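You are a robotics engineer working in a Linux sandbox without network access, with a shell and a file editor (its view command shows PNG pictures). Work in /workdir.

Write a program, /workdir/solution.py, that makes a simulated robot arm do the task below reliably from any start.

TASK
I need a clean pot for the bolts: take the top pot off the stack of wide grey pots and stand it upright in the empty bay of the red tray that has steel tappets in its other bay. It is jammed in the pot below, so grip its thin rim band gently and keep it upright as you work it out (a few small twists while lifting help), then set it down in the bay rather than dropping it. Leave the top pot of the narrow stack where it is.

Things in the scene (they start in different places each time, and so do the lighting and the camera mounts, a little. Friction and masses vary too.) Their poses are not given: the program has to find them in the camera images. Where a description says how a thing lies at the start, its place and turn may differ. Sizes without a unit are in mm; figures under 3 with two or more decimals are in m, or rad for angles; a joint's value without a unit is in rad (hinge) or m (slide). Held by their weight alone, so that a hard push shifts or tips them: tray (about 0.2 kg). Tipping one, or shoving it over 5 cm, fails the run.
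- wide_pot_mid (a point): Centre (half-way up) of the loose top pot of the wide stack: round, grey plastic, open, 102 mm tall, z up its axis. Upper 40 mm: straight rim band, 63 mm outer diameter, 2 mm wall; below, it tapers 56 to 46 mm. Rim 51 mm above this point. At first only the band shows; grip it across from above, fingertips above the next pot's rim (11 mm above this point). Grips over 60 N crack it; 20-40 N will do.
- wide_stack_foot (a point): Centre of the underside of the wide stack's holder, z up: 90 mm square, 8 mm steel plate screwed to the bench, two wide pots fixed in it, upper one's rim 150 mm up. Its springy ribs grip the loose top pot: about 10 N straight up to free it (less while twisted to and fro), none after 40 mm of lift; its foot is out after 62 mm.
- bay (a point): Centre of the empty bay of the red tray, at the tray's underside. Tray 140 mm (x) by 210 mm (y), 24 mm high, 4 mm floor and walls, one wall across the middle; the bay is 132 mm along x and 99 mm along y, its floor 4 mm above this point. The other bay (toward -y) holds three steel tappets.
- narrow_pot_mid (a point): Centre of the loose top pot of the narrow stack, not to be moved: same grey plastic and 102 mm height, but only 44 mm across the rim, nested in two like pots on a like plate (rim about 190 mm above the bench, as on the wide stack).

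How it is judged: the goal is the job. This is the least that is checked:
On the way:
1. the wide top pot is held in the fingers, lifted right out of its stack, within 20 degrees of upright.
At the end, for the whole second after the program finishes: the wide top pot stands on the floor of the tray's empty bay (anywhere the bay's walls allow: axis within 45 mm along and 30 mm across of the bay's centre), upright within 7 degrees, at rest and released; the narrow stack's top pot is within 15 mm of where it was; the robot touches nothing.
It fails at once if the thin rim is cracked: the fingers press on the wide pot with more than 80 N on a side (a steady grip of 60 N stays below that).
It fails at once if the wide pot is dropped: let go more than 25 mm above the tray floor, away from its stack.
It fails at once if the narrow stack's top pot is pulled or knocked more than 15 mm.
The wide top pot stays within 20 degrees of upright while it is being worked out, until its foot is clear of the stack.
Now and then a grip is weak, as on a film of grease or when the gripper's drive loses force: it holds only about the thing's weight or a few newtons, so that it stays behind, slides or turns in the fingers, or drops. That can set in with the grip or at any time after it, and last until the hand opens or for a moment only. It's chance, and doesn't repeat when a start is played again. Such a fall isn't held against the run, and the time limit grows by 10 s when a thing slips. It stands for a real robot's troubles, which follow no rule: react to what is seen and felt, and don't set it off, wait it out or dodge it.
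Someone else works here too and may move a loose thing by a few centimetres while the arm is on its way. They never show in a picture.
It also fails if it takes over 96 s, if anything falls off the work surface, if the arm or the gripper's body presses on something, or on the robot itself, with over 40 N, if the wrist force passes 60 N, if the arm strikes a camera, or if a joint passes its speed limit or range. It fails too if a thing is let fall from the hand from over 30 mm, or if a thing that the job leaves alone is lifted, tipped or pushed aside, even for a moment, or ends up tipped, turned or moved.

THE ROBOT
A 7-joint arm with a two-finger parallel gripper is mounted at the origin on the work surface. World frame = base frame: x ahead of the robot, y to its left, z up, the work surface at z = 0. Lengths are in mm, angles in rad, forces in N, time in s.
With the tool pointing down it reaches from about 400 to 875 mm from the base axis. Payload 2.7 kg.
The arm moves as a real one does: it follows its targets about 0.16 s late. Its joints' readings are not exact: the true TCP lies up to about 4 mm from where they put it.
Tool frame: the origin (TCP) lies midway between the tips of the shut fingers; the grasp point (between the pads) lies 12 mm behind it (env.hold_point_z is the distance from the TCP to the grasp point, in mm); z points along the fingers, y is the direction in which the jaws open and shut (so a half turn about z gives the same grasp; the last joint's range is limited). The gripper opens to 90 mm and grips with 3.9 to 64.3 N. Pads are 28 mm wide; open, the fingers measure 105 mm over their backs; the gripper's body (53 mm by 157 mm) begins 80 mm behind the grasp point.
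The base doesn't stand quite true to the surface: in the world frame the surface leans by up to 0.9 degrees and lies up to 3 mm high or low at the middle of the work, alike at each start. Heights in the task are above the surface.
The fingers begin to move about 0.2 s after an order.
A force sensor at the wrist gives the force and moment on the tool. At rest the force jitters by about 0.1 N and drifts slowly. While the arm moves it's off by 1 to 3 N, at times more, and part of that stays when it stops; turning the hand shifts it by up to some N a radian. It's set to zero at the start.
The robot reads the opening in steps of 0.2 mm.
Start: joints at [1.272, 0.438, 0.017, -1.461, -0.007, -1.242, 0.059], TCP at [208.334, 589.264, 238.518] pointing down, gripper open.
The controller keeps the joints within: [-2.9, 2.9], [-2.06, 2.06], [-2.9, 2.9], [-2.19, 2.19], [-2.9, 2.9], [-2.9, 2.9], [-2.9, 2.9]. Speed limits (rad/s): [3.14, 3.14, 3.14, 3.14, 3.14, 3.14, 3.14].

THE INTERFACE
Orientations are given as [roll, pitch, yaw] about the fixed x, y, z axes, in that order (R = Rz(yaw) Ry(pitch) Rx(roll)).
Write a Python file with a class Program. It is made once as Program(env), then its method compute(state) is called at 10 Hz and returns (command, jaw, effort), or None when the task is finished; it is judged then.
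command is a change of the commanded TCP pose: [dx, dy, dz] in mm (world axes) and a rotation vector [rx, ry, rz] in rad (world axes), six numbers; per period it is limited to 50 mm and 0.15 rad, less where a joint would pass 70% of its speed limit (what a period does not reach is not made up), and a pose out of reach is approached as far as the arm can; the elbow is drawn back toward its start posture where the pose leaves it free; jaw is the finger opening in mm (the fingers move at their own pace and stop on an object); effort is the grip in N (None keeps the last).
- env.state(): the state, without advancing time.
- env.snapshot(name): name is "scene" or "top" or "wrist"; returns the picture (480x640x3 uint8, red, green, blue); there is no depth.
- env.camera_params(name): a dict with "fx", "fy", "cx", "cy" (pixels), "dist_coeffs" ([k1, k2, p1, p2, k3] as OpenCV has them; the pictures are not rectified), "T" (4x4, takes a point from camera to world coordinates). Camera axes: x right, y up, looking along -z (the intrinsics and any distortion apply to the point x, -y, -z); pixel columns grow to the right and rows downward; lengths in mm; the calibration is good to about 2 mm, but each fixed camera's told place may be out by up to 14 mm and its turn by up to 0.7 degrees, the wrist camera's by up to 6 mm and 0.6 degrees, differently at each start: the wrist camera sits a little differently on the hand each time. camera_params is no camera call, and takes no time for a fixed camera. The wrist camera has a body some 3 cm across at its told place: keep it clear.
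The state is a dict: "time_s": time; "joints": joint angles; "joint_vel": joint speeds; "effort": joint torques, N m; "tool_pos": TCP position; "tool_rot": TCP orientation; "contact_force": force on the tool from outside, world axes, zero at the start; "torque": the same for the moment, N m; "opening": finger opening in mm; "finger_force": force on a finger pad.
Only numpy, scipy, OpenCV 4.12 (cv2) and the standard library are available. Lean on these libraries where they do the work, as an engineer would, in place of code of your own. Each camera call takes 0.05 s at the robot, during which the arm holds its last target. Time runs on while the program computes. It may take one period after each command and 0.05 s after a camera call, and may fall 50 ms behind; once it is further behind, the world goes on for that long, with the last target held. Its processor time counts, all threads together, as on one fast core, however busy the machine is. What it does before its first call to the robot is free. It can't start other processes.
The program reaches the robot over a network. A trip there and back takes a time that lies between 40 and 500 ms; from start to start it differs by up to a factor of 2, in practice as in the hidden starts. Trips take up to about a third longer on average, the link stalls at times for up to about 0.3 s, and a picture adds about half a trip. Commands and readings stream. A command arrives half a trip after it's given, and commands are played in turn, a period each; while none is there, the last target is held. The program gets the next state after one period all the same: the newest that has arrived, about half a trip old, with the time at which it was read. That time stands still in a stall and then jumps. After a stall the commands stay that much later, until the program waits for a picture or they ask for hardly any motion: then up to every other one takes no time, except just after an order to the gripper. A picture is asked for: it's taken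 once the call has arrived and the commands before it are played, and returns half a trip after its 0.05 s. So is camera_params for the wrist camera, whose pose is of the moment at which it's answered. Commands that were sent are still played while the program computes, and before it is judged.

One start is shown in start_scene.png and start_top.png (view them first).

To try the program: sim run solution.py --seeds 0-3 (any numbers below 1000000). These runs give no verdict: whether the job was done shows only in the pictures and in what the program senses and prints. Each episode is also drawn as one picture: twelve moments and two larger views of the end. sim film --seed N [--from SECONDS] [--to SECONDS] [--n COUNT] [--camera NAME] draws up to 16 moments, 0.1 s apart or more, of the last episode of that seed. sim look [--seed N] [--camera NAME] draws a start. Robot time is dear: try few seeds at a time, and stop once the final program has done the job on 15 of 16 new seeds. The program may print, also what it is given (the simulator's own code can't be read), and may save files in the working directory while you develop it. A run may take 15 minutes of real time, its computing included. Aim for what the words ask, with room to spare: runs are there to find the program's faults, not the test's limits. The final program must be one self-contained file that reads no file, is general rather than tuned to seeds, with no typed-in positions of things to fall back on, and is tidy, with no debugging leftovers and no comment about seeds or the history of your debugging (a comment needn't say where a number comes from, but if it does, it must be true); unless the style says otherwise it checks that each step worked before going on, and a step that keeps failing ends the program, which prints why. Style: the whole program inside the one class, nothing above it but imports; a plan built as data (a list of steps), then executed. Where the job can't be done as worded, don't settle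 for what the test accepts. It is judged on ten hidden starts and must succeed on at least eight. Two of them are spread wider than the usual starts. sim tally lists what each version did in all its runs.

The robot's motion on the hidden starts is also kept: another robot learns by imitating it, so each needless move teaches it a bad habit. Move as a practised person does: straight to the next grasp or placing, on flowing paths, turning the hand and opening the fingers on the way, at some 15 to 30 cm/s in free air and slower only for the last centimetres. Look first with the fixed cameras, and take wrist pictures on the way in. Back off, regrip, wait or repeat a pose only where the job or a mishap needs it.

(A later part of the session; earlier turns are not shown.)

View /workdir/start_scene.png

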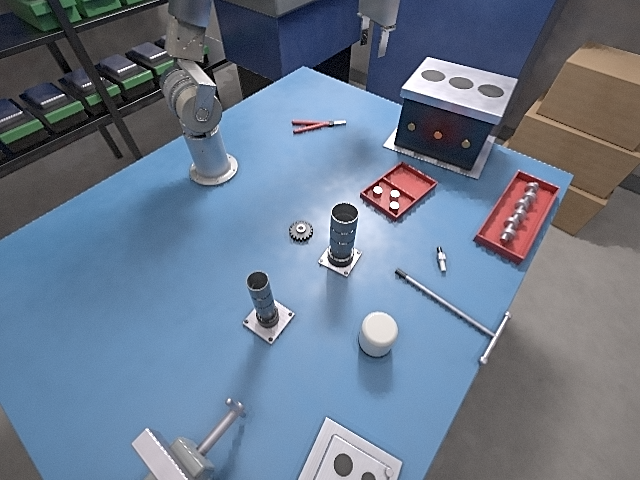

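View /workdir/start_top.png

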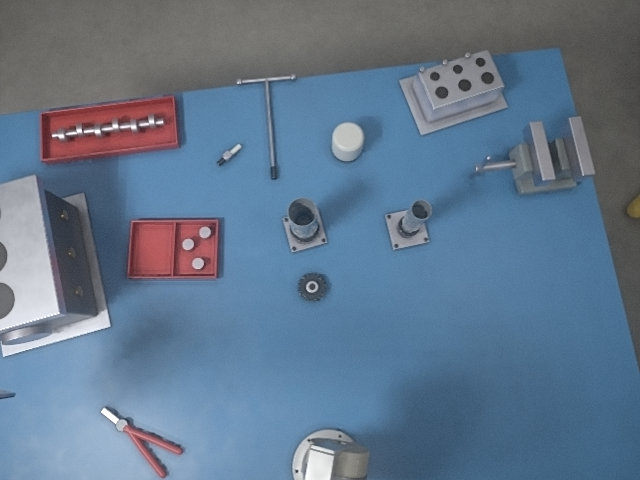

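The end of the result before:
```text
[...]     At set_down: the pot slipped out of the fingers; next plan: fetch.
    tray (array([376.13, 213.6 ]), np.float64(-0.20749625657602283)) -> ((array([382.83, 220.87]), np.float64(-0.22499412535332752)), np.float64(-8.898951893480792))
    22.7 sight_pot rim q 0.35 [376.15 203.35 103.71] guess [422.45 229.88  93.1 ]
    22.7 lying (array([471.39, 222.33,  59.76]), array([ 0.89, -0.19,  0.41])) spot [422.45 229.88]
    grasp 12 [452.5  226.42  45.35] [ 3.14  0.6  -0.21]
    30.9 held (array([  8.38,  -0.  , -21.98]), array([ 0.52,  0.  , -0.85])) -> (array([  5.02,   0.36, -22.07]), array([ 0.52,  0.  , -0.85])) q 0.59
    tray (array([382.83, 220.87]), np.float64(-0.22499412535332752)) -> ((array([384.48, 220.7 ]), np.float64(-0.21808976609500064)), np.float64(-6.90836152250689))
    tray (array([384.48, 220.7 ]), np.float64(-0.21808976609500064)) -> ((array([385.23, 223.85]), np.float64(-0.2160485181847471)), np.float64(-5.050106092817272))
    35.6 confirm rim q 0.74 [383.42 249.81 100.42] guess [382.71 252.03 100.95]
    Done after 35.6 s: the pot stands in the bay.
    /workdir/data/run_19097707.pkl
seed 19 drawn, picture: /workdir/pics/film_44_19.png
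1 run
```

```bash
cd /workdir; sed -n 1,395p solution.py; wc -l solution.py; awk 'length>120' solution.py; python3 -m pyflakes solution.py 2>&1 | head
```

```text
from collections import deque

import cv2
import numpy as np
from scipy.ndimage import map_coordinates
from scipy.optimize import least_squares, minimize
from scipy.spatial import ConvexHull
from scipy.spatial.transform import Rotation, Slerp


class Program:
    """Takes the top pot off the wide stack and stands it in the tray's empty bay.

    A plan is a list of steps. A step yields one command per period and checks its own result. It
    may return the name of a plan to go on with; if it fails it raises Mishap, which names the plan
    that mends it. Lengths are in mm, angles in rad, forces in N, times in s. A pot's pose is the
    centre of its mouth and its axis, which points from foot to mouth.
    """

    UNSTACK = ["approach_stack", "sight_rim", "grip_rim", "work_out"]
    PICK_UP = ["approach_pot", "sight_pot", "grip_pot"]
    PLACE = ["carry", "sight_bay", "set_down", "release", "confirm"]
    PLANS = {
        "job": ["survey"] + UNSTACK + PLACE,
        "start over": ["stand_back", "survey"] + UNSTACK + PLACE,
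        "regrip": ["let_go"] + UNSTACK + PLACE,
        "replace": ["lift_off"] + PLACE,
        "fetch": ["let_go", "stand_back", "find_pot"] + PICK_UP + PLACE,
        "turn round": ["lay_aside", "release"] + PICK_UP + PLACE,
        "done": [],
    }
    MAX_MISHAPS = 4
    UP = np.array([0.0, 0.0, 1.0])

    # The things.
    POT_HEIGHT, POT_RADIUS, POT_WALL, BAND = 102.0, 31.5, 2.0, 40.0
    WAIST_RADIUS, FOOT_RADIUS, NARROW_RADIUS = 28.0, 23.0, 22.0
    STACK_RIM, HOLDER_RIM, PLATE_HALF, PLATE_TOP = 190.0, 150.0, 45.0, 8.0
    TRAY_HALF, TRAY_HEIGHT, TRAY_FLOOR = np.array([70.0, 105.0]), 24.0, 4.0
    BAY_HALF, BAY_OFFSET = np.array([66.0, 49.5]), 51.5

    # The robot. HAND covers fingers, body, camera and wrist with balls (x, y, z, radius; tool frame).
    SHOULDER, UPPER_ARM, FOREARM, WRIST_TO_TCP, REACH = 259.0, 499.0, 434.0, 332.0, (430.0, 875.0)
    OPEN, PAD_HALF, PAD_LENGTH = 90.0, 12.5, 48.0
    HAND = np.array([(x, y, -3, 4) for x in (-11, 0, 11) for y in (-45, -35, 35, 45)]
                    + [(x, y, z, 7) for x in (-8, 8) for y in (-45, 45) for z in (-15, -35, -60)]
                    + [(0, y, z, 30) for y in (-52, -18, 18, 52) for z in (-120, -160, -195)]
                    + [(80, 0, -180, 15), (0, 0, -260, 45), (0, 0, -330, 55)], float)
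    GRIP_DEPTH, GRIP_FORCE, SOFT_FORCE, MAX_HAND_TILT = 26.0, 32.0, 8.0, 1.1

    # The motion.
    PERIOD, FAST, NEAR, CREEP, TURN_RATE = 0.1, 260.0, 110.0, 6.0, 0.9
    CRUISE_HEIGHT, HOVER_HEIGHT = 280.0, 150.0
    SMOOTHING = np.array([1.0, 2.0, 3.0, 2.0, 1.0]) / 9.0

    # The quality of an edge fit above which a rim counts as seen.
    RIM_SEEN = 0.4

    # The map of the bench, in the top camera's reckoning: cell size and the cells' coordinates.
    CELL = 2.0
    MAP = np.stack(np.meshgrid(np.arange(200.0, 920.0, CELL), np.arange(-700.0, 700.0, CELL),
                               indexing="ij"), -1)

    class Mishap(Exception):
        """A step did not work; `repair` names the plan to go on with, if there is one."""

        def __init__(self, why, repair=None):
            super().__init__(why)
            self.repair = repair

    # ---------------------------------------------------------------- running the plan

    def __init__(self, env):
        cv2.setNumThreads(1)
        self.env = env
        self.state = env.state()
        self.home = self._measured_pose()
        self._reckon_from(self.home)
        self.jaw, self.effort = self.OPEN, self.GRIP_FORCE
        told = env.camera_params("wrist")
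        self.wrist = dict(told, T=np.linalg.inv(self._hand_frame()) @ told["T"])
        self.calibrated = False
        self.map_shift = np.zeros(2)  # from the map to the wrist camera's reckoning
        self.surface = 0.0            # height of the bench
        self.tray = None              # the tray's centre and yaw on the map
        self.pot = None               # the pot's pose, as last sighted
        self.held = None              # the pot's pose in the tool frame, while it is gripped
        self.forces = []              # (TCP height, upward force), as read since the list was cleared
        self.commands = self._execute()

    def compute(self, state):
        self.state = state
        self.forces.append((state["tool_pos"][2], state["contact_force"][2]))
        return next(self.commands, None)

    def _execute(self):
        plan, mishaps = deque(self.PLANS["job"]), 0
        while plan:
            step = plan.popleft()
            try:
                sequel = yield from getattr(self, step)() or ()
            except self.Mishap as mishap:
                sequel, mishaps = mishap.repair, mishaps + 1
                if sequel is None or mishaps > self.MAX_MISHAPS:
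                    print(f"Giving up at {step}: {mishap}.")
                    return
                print(f"At {step}: {mishap}; next plan: {sequel}.")
            if sequel:
                plan = deque(self.PLANS[sequel])
        print(f"Done after {self.state['time_s']:.1f} s: the pot stands in the bay.")

    # ---------------------------------------------------------------- the job's steps

    def survey(self):
        """Find both stacks, the tray and whatever else is in the way with the fixed cameras."""
        self.first_top, scene = self._look("top"), self._look("scene")
        self.wide, self.narrow = self._find_stacks(self.first_top, scene)
        self.tray = self._find_tray(self.first_top) or self._find_tray(scene)
        if self.tray is None:
            raise self.Mishap("the tray is not in view", "job")
        self.obstacles = self._map_obstacles(self.first_top)
        self.rim = np.r_[self.wide, self.STACK_RIM]

    def approach_stack(self):
        """Go to just above the wide stack; higher after a slip, which may leave the pot sitting proud."""
        height = 45 if self.pot is None else 75
        yield from self._travel(self.rim + height * self.UP, self.home[1], self.CRUISE_HEIGHT)

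    def sight_rim(self):
        """Measure the top pot's rim with the wrist camera."""
        first = self.pot is None
        view = yield from self._wrist_view()
        quality, rim = self._fit_rim(view, self.rim, 45, (-20, 12) if first else (-40, 44))
        if quality < self.RIM_SEEN or rim[2] < self.rim[2] - 25:
            raise self.Mishap("no loose pot is to be seen on the wide stack", "start over" if first else "fetch")
        if first:
            self.rim, self.map_shift, self.surface = rim, rim[:2] - self.wide, rim[2] - self.STACK_RIM
        self.pot = rim, self.UP

    def grip_rim(self):
        """Come down round the rim band and close on it."""
        grasp = self.pot[0] - self.GRIP_DEPTH * self.UP
        yield from self._move(grasp + (self.GRIP_DEPTH + 15) * self.UP, self.NEAR)
        yield from self._close_at(grasp, 2 * self.POT_RADIUS - 4, "regrip")

    def work_out(self):
        """Lift with a few small twists until the ribs let go, then on until the foot is out."""
        base, rot = self.pos, self.rot
        self.forces.clear()
        for lift, twist, seconds in [(7, 0.12, 0.3), (19, -0.12, 0.4), (32, 0.12, 0.4), (46, 0, 0.3),
                                     (100, 0, 0.5)]:
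            yield from self._move(base + lift * self.UP, rot=Rotation.from_rotvec(twist * self.UP) * rot,
                                  seconds=seconds)
        pulls = [-force for height, force in self.forces if 5 < height - base[2] < 20]
        if not pulls or np.mean(pulls) < 9 or self.state["finger_force"] < self.GRIP_FORCE / 2:
            # The pull or the grip felt weak: stay until the readings show whether the pot came along.
            yield from self._wait_for(lambda: self.state["tool_pos"][2] > base[2] + 85, 2)

    def carry(self):
        """Take the pot, upright, to just above the bay."""
        rot = self._plan_placing()[1]
        yield from self._travel(self._landing(rot) + 70 * self.UP, rot)

    def sight_bay(self):
        """Measure the tray, which may have been moved, and how the pot now sits in the hand."""
        view = yield from self._wrist_view()
        self.held = self._fit_held(view["image"])
        found = self._fit_tray(view)
        if found is None:
            self.tray = self._find_tray(self._look("scene")) or self.tray
            raise self.Mishap("the tray is not under the hand", "replace")
        self.tray, self.surface = found

    def set_down(self):
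        """Lower the pot until the floor bears it. The eased grip yields rather than presses."""
        rot = self._plan_placing()[1]
        landing = self._landing(rot)
        unloaded = self.state["contact_force"][2]
        self.forces.clear()
        yield from self._move(landing + 38 * self.UP, self.NEAR, rot)
        yield from self._move(landing + 1.5 * self.UP, self.NEAR)
        self.effort = self.SOFT_FORCE
        yield from self._flush()
        while True:
            touches = [height for height, force in self.forces if force > unloaded + 4.5 and height < landing[2] + 30]
            # Well past the floor without a push, the pot has slid down on to it in a weak grip.
            if len(touches) >= 2 or self.state["tool_pos"][2] < landing[2] - 6:
                break
            if self.pos[2] < landing[2] - 20:
                raise self.Mishap("the arm does not get down to the bay's floor", "replace")
            yield from self._move(self.pos - self.CREEP * self.PERIOD * self.UP, self.CREEP)
        if len(touches) >= 2 and touches[1] > landing[2] + 11:
            raise self.Mishap("the pot met something above the bay's floor", "replace")

    def release(self):
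        """Open the hand and draw it up clear of the pot."""
        yield from self._open()
        yield from self._move(self.pos + 60 * self.UP, 160)
        yield from self._move(self.pos + 15 * self.UP, self.NEAR)

    def confirm(self):
        """See that the pot stands on the bay's floor."""
        view = yield from self._wrist_view()
        self.tray, self.surface = self._fit_tray(view) or (self.tray, self.surface)
        quality, rim = self._fit_rim(view, self._bay() + self.POT_HEIGHT * self.UP, 45, (-8, 8))
        if quality < self.RIM_SEEN or not self._in_bay(rim):
            raise self.Mishap("the pot is not standing in the bay", "fetch")

    # ---------------------------------------------------------------- steps that mend a mishap

    def lift_off(self):
        """Firm up the grip and take the pot off whatever it met."""
        self.effort = self.GRIP_FORCE
        yield from self._move(self.pos + 30 * self.UP, self.NEAR)

    def let_go(self):
        """Free the hand. Shut fingers may be inside the pot's mouth, so they rise before they open."""
        if self.state["opening"] < 40 and self.pos[2] < self.HOVER_HEIGHT:
            yield from self._move(np.r_[self.pos[:2], self.HOVER_HEIGHT], self.NEAR)
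            yield from self._flush()
        self.held, self.jaw = None, self.OPEN

    def stand_back(self):
        """Go back to the start pose, out of the fixed cameras' way."""
        yield from self._travel(*self.home, self.CRUISE_HEIGHT)
        yield from self._flush()

    def find_pot(self):
        """The fallen pot is the largest grey patch that was not in the first top picture."""
        top = self._look("top")
        self.tray = self._find_tray(top) or self.tray
        before, now = (cv2.blur(self._overhead(view, self.POT_RADIUS), (3, 3)) for view in (self.first_top, top))
        new = (cv2.absdiff(before, now).max(2) > 15) & ~self._is_bench(now) & (self._redness(now) < 0.15)
        eye = top["T"][:3, 3]
        holder = eye[:2] + (self.wide - eye[:2]) * (eye[2] - self.POT_RADIUS) / (eye[2] - self.HOLDER_RIM - 20)
        new &= (np.linalg.norm(self.MAP - holder, axis=2) > 50) & (np.linalg.norm(self.MAP, axis=2) > 280)
        share = cv2.GaussianBlur(new.astype(np.float32), (0, 0), 25 / self.CELL)
        if share.max() < 0.25:
            raise self.Mishap("the pot is not to be seen on the bench", "regrip")
        self.spot = self.MAP[np.unravel_index(share.argmax(), share.shape)] + self.map_shift

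    def approach_pot(self):
        """Go above the fallen pot, as low as its neighbours allow."""
        goal, rot = np.r_[self.spot, self.HOVER_HEIGHT], self.home[1]
        goal[2] = max(goal[2], self._least_heights(goal[None], Rotation.concatenate([rot]))[0])
        yield from self._travel(goal, rot, self.CRUISE_HEIGHT)

    def sight_pot(self):
        """Measure whether and how the fallen pot stands or lies."""
        view = yield from self._wrist_view()
        if np.linalg.norm(self.spot - self.map_shift - self.tray[0]) < 130:
            self.tray, self.surface = self._fit_tray(view) or (self.tray, self.surface)
        quality, rim = self._fit_rim(view, np.r_[self.spot, self.surface + self.POT_HEIGHT], 50, (-8, 12))
        standing = quality > self.RIM_SEEN
        self.pot = (rim, self.UP) if standing else self._fit_lying(view)
        if self.pot is None:
            raise self.Mishap("the fallen pot could not be made out", "fetch")
        return "done" if standing and self._in_bay(rim) else None

    def grip_pot(self):
        """Pick the fallen pot up, if possible at an angle that lets the hand stand it upright."""
        cost, grasp, rot = self._plan_grasp(*self.pot)
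        if cost >= 1000:
            raise self.Mishap("the fallen pot lies where the hand cannot get at it")
        yield from self._travel(grasp + 60 * self.UP, rot)
        yield from self._close_at(grasp, 2 * self.FOOT_RADIUS, "fetch")
        yield from self._move(grasp + 90 * self.UP, self.NEAR)
        return "turn round" if self._plan_placing()[0] >= 1000 else None

    def lay_aside(self):
        """Lay the pot down on bare bench, turned so that it can be gripped at a better angle."""
        room = self.obstacles[0][2].clip(0, 130) - 0.1 * np.linalg.norm(self.MAP - self.pos[:2], axis=2)
        room[np.abs(np.linalg.norm(self.MAP, axis=2) - 520) > 80] = -np.inf
        self.spot = self.MAP[np.unravel_index(room.argmax(), room.shape)] + self.map_shift
        options = []
        for axis in self._lying_axes(12):
            mouth = np.r_[self.spot + axis[:2] * self.POT_HEIGHT / 2, self.surface + self.POT_RADIUS + 4]
            side = self.rot.apply([0, 1, 0])
            sense = np.sign(np.cross(self.UP, self.rot.apply(self.held[1])) @ side)
            rot = Rotation.align_vectors([axis, sense * np.cross(self.UP, axis)], [self.held[1], [0, 1, 0]])[0]
            goal = mouth - rot.apply(self.held[0])
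            cost = self._pose_costs(goal[None], Rotation.concatenate([rot]))[0]
            options.append((cost + self._plan_grasp(mouth, axis)[0], goal, rot))
        cost, goal, rot = min(options, key=lambda option: option[0])
        if cost >= 1000:
            raise self.Mishap("there is no room to turn the pot round")
        yield from self._travel(goal + 40 * self.UP, rot)
        self.effort = self.SOFT_FORCE
        yield from self._move(goal, self.NEAR / 2)
        yield from self._flush()

    # ---------------------------------------------------------------- moving

    def _measured_pose(self):
        return np.array(self.state["tool_pos"], float), Rotation.from_euler("xyz", self.state["tool_rot"])

    def _hand_frame(self):
        pos, rot = self._measured_pose()
        return np.vstack([np.c_[rot.as_matrix(), pos], [0, 0, 0, 1]])

    def _reckon_from(self, pose):
        """Take a pose at rest as both the set point and the target last sent."""
        self.pos, self.rot = self.sent = pose
        self.recent = deque([pose] * len(self.SMOOTHING), maxlen=len(self.SMOOTHING))

    def _tick(self):
        """One period. The target is a moving average of the set points, which rounds every corner."""
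        self.recent.append((self.pos, self.rot))
        pos = self.SMOOTHING @ np.array([p for p, _ in self.recent])
        rot = Rotation.concatenate([r for _, r in self.recent]).mean(self.SMOOTHING)
        command = np.r_[pos - self.sent[0], (rot * self.sent[1].inv()).as_rotvec()]
        self.sent = pos, rot
        yield command, self.jaw, self.effort
        self._check_grip()

    def _check_grip(self):
        if self.held is not None and self.state["opening"] < 40:
            self.held = None
            at_stack = np.linalg.norm(self.state["tool_pos"][:2] - self.rim[:2]) < 40
            raise self.Mishap("the pot slipped out of the fingers", "regrip" if at_stack else "fetch")

    def _flush(self):
        """Let the target catch up with the set point."""
        for _ in self.SMOOTHING[1:]:
            yield from self._tick()

    def _wait_for(self, condition, seconds):
        for _ in range(round(seconds / self.PERIOD)):
            if condition():
                return True
            yield from self._tick()
        return condition()

    def _move(self, path, speed=FAST, rot=None, seconds=None):
        """Run the set point to a point, or along several, turning evenly to `rot` on the way."""
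        path = np.vstack([self.pos, path])
        rot = self.rot if rot is None else rot
        run = self._run_lengths(path)
        seconds = seconds or max(run[-1] / speed, (rot * self.rot.inv()).magnitude() / self.TURN_RATE)
        turn = Slerp([0, 1], Rotation.concatenate([self.rot, rot]))
        for share in np.linspace(0, 1, max(1, round(seconds / self.PERIOD)) + 1)[1:]:
            self.pos = np.array([np.interp(share * run[-1], run, axis) for axis in path.T])
            self.rot = turn(share)
            yield from self._tick()

    @staticmethod
    def _run_lengths(path):
        return np.r_[0, np.cumsum(np.linalg.norm(np.diff(path, axis=0), axis=1) + 1e-6)]

    def _travel(self, goal, rot, cruise=0.0):
        """One arc over the obstacles to the goal, bowed away from the base if need be, slowing at the end.

        But for its two ends, the arc also stays above the height `cruise`.
        """
        share = np.linspace(0, 1, 61)
        path = self.pos + share[:, None] * (goal - self.pos)
        outward = path[30, :2] / np.linalg.norm(path[30, :2])
        inner = min(self.REACH[0], np.hypot(*self.pos[:2]), np.hypot(*goal[:2])) - 10
        while np.hypot(*path[:, :2].T).min() < inner:
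            path[:, :2] += 5 * np.sin(np.pi * share)[:, None] * outward
        turn = Slerp([0, 1], Rotation.concatenate([self.rot, rot]))
        least = self._least_heights(path, turn(share))
        between = np.linalg.norm(path[:, None, :2] - path[[0, -1], :2], axis=2).min(1) > 60
        path[1:-1, 2] = np.max([path[:, 2], least, cruise * between], axis=0)[1:-1]
        profile = np.vstack([np.c_[share, path[:, 2]], [0.5, -1000]])
        path[:, 2] = np.interp(share, *profile[np.sort(ConvexHull(profile).vertices)[:-1]].T)
        run = self._run_lengths(path)
        slow_from = max(run[-1] - 22, run[-1] / 2)
        last = [np.interp(slow_from, run, axis) for axis in path.T]
        yield from self._move(np.vstack([path[run < slow_from], last]), self.FAST, rot)
        yield from self._move(goal, self.NEAR)

    def _close_at(self, grasp, least_opening, repair):
        """Sink to the grasp with the fingers drawing in, close, and check that they hold the pot."""
        self.jaw = 2 * self.POT_RADIUS + 18
        yield from self._move(grasp, self.NEAR)
        yield from self._flush()
        # The arm stops just short of its target; with the target there too it doesn't bear down on the pot.
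        self.pos = grasp + self.UP
        self.jaw, self.effort = 0.0, self.GRIP_FORCE
        widest = 2 * self.POT_RADIUS + 10
        yield from self._wait_for(lambda: self.state["opening"] < least_opening or (
            self.state["opening"] < widest and self.state["finger_force"] > 2), 2.5)
        if not least_opening < self.state["opening"] < widest:
            opening = self.state["opening"]
            yield from self._open()
            raise self.Mishap(f"the fingers closed to {opening:.0f} mm", repair)
        self.held = self.rot.inv().apply(self.pot[0] - self.pos), self.rot.inv().apply(self.pot[1])

    def _open(self):
        self.held, self.jaw = None, self.OPEN
        free = np.clip(self.state["opening"] + 3, 2 * self.POT_RADIUS, self.OPEN - 5)
        if not (yield from self._wait_for(lambda: self.state["opening"] > free, 4)):
            raise self.Mishap("the fingers do not open")

827 solution.py
```

```bash
cd /workdir; python3 - <<'E'
s=open('solution.py').read()
a='''        return "turn round" if self._plan_placing()[0] >= 1000 else None
'''
assert a in s
s=s.replace(a,'''        if self._plan_placing()[0] >= 1000:
            raise self.Mishap("in this grip the hand cannot stand the pot in the bay", "turn round")
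''').replace("MAX_MISHAPS = 4","MAX_MISHAPS = 5")
open('solution.py','w').write(s)
E
sim run solution.py --seeds 1000-1007
```

```text
seed 1000: ran (19.92 s, 0.69 s of it while the program computed)
  peaks (forces smoothed over 0.04 s; joint_speed as a share of its limit): {'wrist_N': 22.72, 'joint_speed': 0.22}
  printed:
    Done after 18.3 s: the pot stands in the bay.
seed 1001: ran (20.18 s, 0.76 s of it while the program computed)
  peaks (forces smoothed over 0.04 s; joint_speed as a share of its limit): {'wrist_N': 19.68, 'joint_speed': 0.21}
  printed:
    Done after 18.5 s: the pot stands in the bay.
seed 1002: ran (19.27 s, 0.62 s of it while the program computed)
  peaks (forces smoothed over 0.04 s; joint_speed as a share of its limit): {'wrist_N': 18.9, 'joint_speed': 0.21}
  printed:
    Done after 17.7 s: the pot stands in the bay.
seed 1003: ran (16.71 s, 0.73 s of it while the program computed)
  peaks (forces smoothed over 0.04 s; joint_speed as a share of its limit): {'wrist_N': 21.52, 'joint_speed': 0.16}
  printed:
    Done after 15.1 s: the pot stands in the bay.
seed 1004: ran (19.88 s, 0.68 s of it while the program computed)
  peaks (forces smoothed over 0.04 s; joint_speed as a share of its limit): {'wrist_N': 19.55, 'joint_speed': 0.2}
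  printed:
    Done after 18.2 s: the pot stands in the bay.
seed 1005: ran (18.12 s, 0.63 s of it while the program computed)
  peaks (forces smoothed over 0.04 s; joint_speed as a share of its limit): {'wrist_N': 20.0, 'joint_speed': 0.19}
  printed:
    Done after 16.5 s: the pot stands in the bay.
seed 1006: ran (18.24 s, 0.62 s of it while the program computed)
  peaks (forces smoothed over 0.04 s; joint_speed as a share of its limit): {'wrist_N': 24.45, 'joint_speed': 0.21}
  printed:
    Done after 16.7 s: the pot stands in the bay.
seed 1007: ran (19.87 s, 0.62 s of it while the program computed)
  peaks (forces smoothed over 0.04 s; joint_speed as a share of its limit): {'wrist_N': 18.15, 'joint_speed': 0.21}
  printed:
    Done after 18.3 s: the pot stands in the bay.
seed 1000 drawn, picture: /workdir/pics/film_52_1000.png
seed 1001 drawn, picture: /workdir/pics/film_52_1001.png
seed 1002 drawn, picture: /workdir/pics/film_52_1002.png
seed 1003 drawn, picture: /workdir/pics/film_52_1003.png
seed 1004 drawn, picture: /workdir/pics/film_52_1004.png
seed 1005 drawn, picture: /workdir/pics/film_52_1005.png
seed 1006 drawn, picture: /workdir/pics/film_52_1006.png
seed 1007 drawn, picture: /workdir/pics/film_52_1007.png
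8 run
```

```bash
cd /workdir; sim run solution.py --seeds 1008-1015 | grep -v drawn; python3 - <<'E'
import cv2,glob,numpy as np
ims=[cv2.imread(sorted(glob.glob(f'pics/film_*_{s}.png'))[-1])[675:] for s in range(1000,1016)]
ims=[cv2.resize(i,None,fx=.55,fy=.55,interpolation=cv2.INTER_AREA) for i in ims]
ims+= [ims[0]*0]*2
cv2.imwrite('pics/ends.png',np.vstack([np.hstack(ims[i:i+3]) for i in range(0,18,3)]))
E
```

View /workdir/pics/ends.png

```text
seed 1008: ran (20.12 s, 0.77 s of it while the program computed)
  peaks (forces smoothed over 0.04 s; joint_speed as a share of its limit): {'wrist_N': 19.4, 'joint_speed': 0.21}
  printed:
    Done after 18.5 s: the pot stands in the bay.
seed 1009: ran (20.42 s, 0.63 s of it while the program computed)
  peaks (forces smoothed over 0.04 s; joint_speed as a share of its limit): {'wrist_N': 20.27, 'joint_speed': 0.2}
  printed:
    Done after 18.7 s: the pot stands in the bay.
seed 1010: ran (18.34 s, 0.77 s of it while the program computed)
  peaks (forces smoothed over 0.04 s; joint_speed as a share of its limit): {'wrist_N': 22.52, 'joint_speed': 0.17}
  printed:
    Done after 16.7 s: the pot stands in the bay.
seed 1011: ran (26.71 s, 0.74 s of it while the program computed)
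  peaks (forces smoothed over 0.04 s; joint_speed as a share of its limit): {'wrist_N': 18.92, 'joint_speed': 0.21}
  printed:
    At work_out: the pot slipped out of the fingers; next plan: regrip.
    Done after 25.0 s: the pot stands in the bay.
seed 1012: ran (17.27 s, 0.8 s of it while the program computed)
  peaks (forces smoothed over 0.04 s; joint_speed as a share of its limit): {'wrist_N': 22.22, 'joint_speed': 0.17}
  printed:
    Done after 15.6 s: the pot stands in the bay.
seed 1013: ran (19.99 s, 0.68 s of it while the program computed)
  peaks (forces smoothed over 0.04 s; joint_speed as a share of its limit): {'wrist_N': 20.29, 'joint_speed': 0.18}
  printed:
    Done after 18.3 s: the pot stands in the bay.
seed 1014: ran (17.91 s, 0.72 s of it while the program computed)
  peaks (forces smoothed over 0.04 s; joint_speed as a share of its limit): {'wrist_N': 24.31, 'joint_speed': 0.19}
  printed:
    Done after 16.3 s: the pot stands in the bay.
seed 1015: ran (18.56 s, 0.62 s of it while the program computed)
  peaks (forces smoothed over 0.04 s; joint_speed as a share of its limit): {'wrist_N': 19.3, 'joint_speed': 0.18}
  printed:
    Done after 17.0 s: the pot stands in the bay.
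8 run
```

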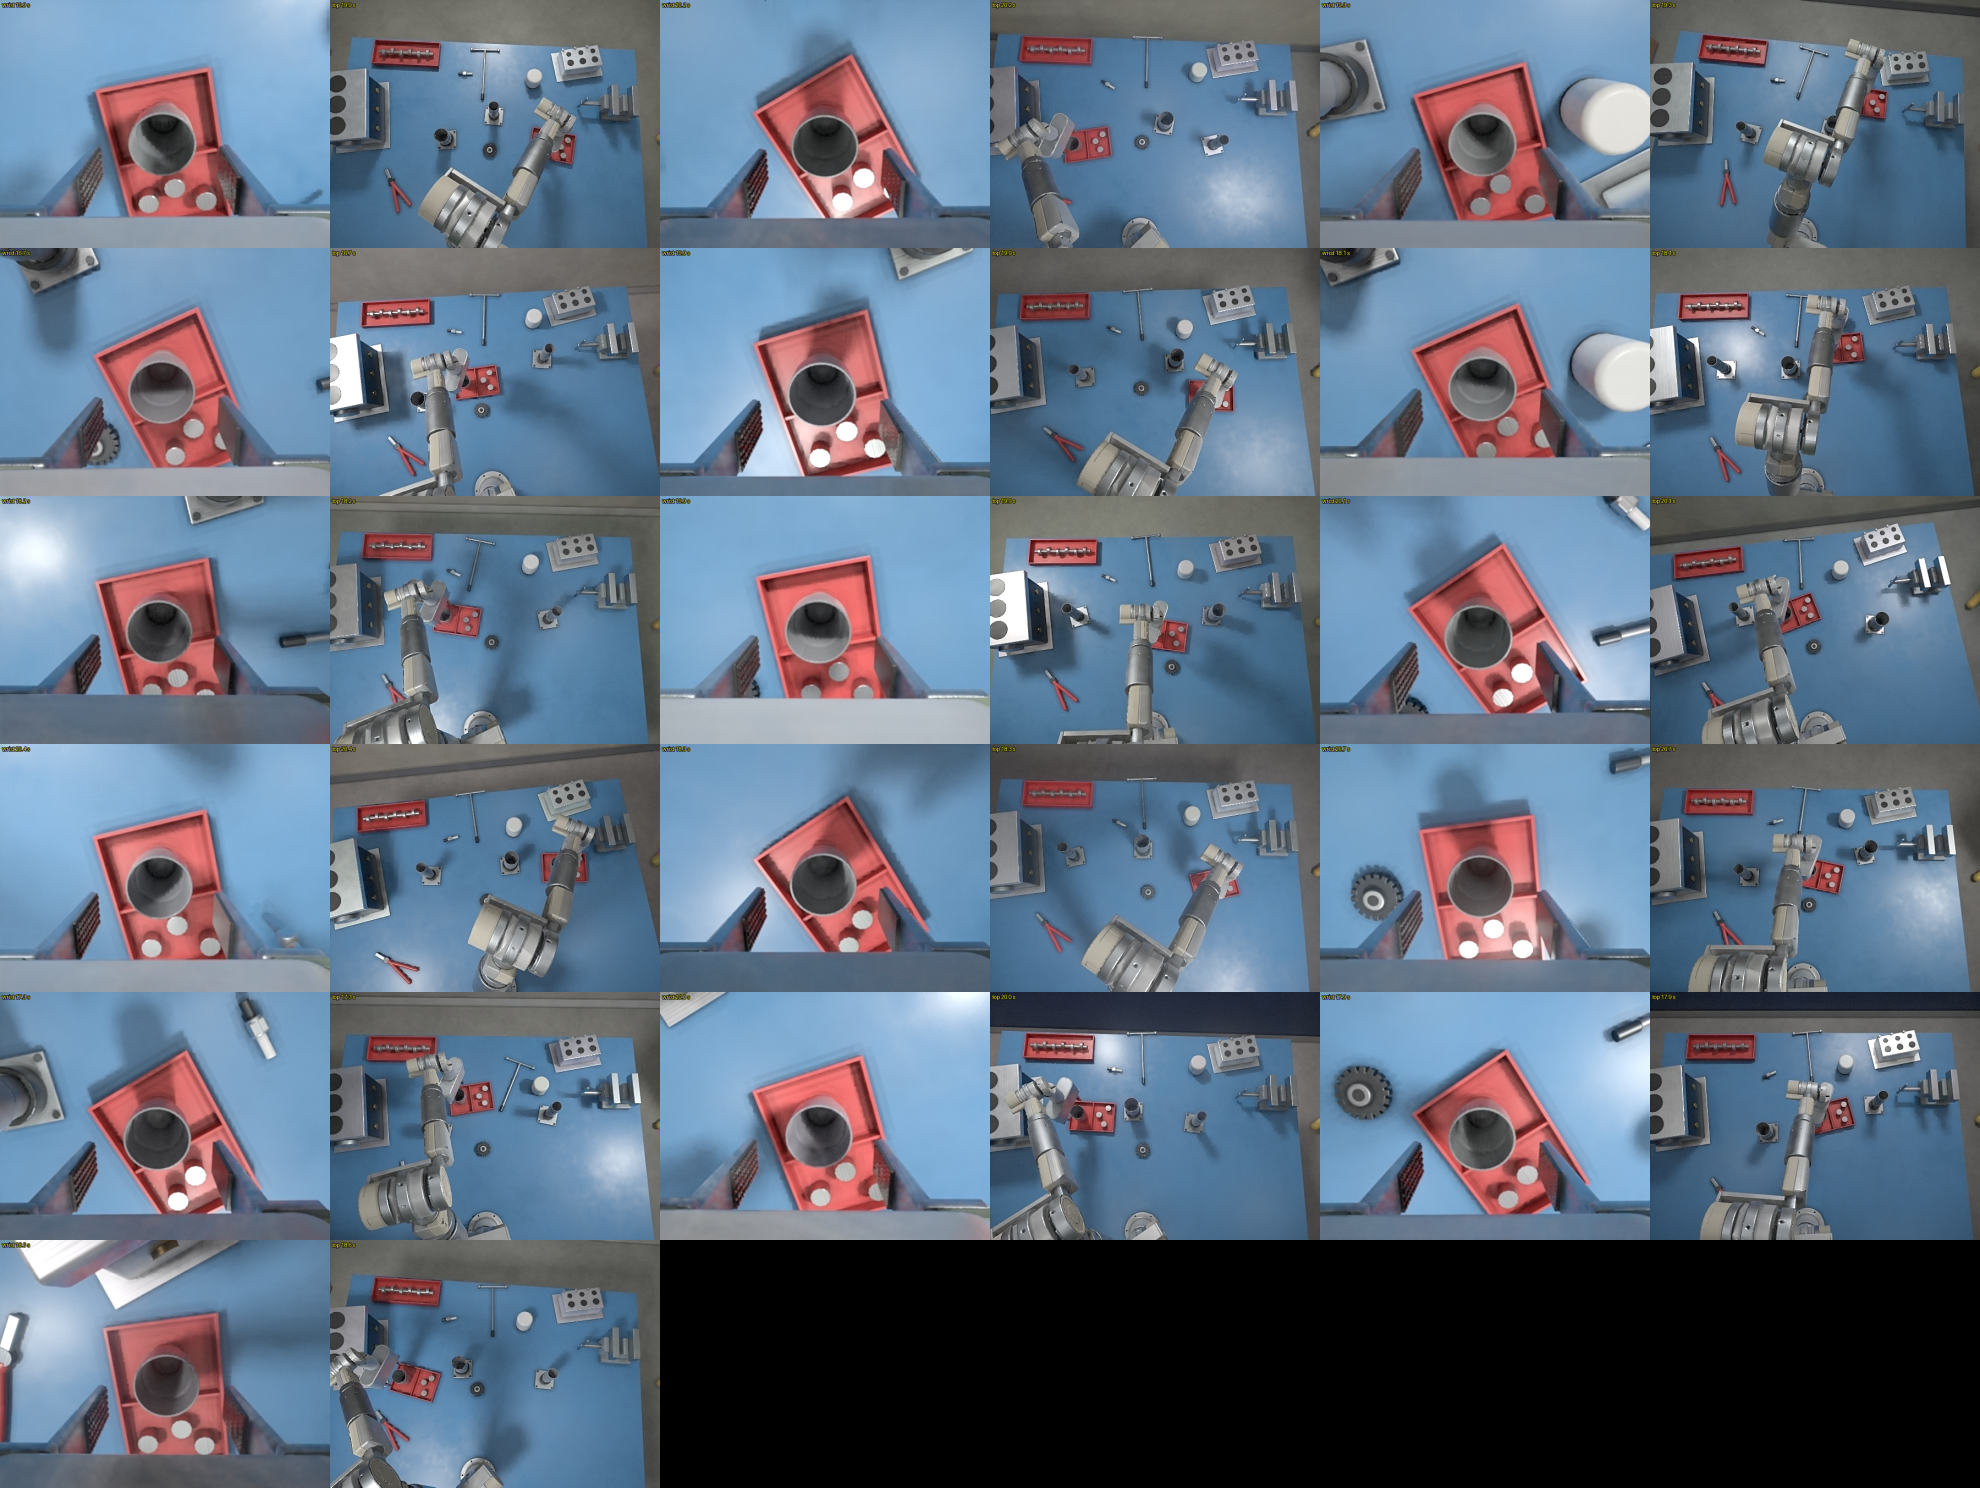

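```bash
cd /workdir; sim tally | tail -20; mkdir -p dev; mv data det.py dev.py drop.py kin.py lg.py off.py probe*.py st.py t?.py tail.py tr.py u.py v.py v1.py vw.py weak.py dev/; rm -rf __pycache__; ls; grep -n -i -E "seed|debug|open\(\"|pickle" solution.py
```

```text
versions 1-2: 12 runs
version 3, probe2.py: 3 runs, on seeds 0-2; peak wrist force 1 N, highest fall 0 mm, largest shift of a thing to be left alone 0 mm
version 4, dev.py: 3 runs, on seeds 0-2; peak wrist force 26 N, highest fall 0 mm, largest shift of a thing to be left alone 0 mm
version 5, dev.py: 3 runs, on seeds 3-5; peak wrist force 24 N, highest fall 155 mm, largest shift of a thing to be left alone 0 mm
version 6, dev.py: 10 runs, on seeds 6-15; peak wrist force 25 N, highest fall 0 mm, largest shift of a thing to be left alone 0 mm
version 7, dev.py: 3 runs, on seeds 3-5; peak wrist force 42 N, highest fall 158 mm, largest shift of a thing to be left alone 2 mm
version 8, dev.py: 2 runs, on seeds 16-17; peak wrist force 20 N, highest fall 0 mm, largest shift of a thing to be left alone 0 mm
version 9, dev.py: 2 runs, on seeds 18-19; peak wrist force 61 N, highest fall 64 mm, largest shift of a thing to be left alone 0 mm
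version 10, dev.py: 3 runs, on seeds 20-22; peak wrist force 45 N, highest fall 84 mm, largest shift of a thing to be left alone 22 mm
version 11, dev.py: 1 runs, on seeds 19; peak wrist force 18 N, highest fall 46 mm, largest shift of a thing to be left alone 0 mm
version 12, dev.py: 1 runs, on seeds 20; peak wrist force 18 N, highest fall 67 mm, largest shift of a thing to be left alone 2 mm
version 13, dev.py: 1 runs, on seeds 19; peak wrist force 17 N, highest fall 55 mm, largest shift of a thing to be left alone 0 mm
version 14, solution.py as it stands: 16 runs, on seeds 1000-1015; peak wrist force 24 N, highest fall 0 mm, largest shift of a thing to be left alone 0 mm
dev
pics
solution.py
start_scene.png
start_top.png
mv: cannot stat 'tr.py': No such file or directory
```

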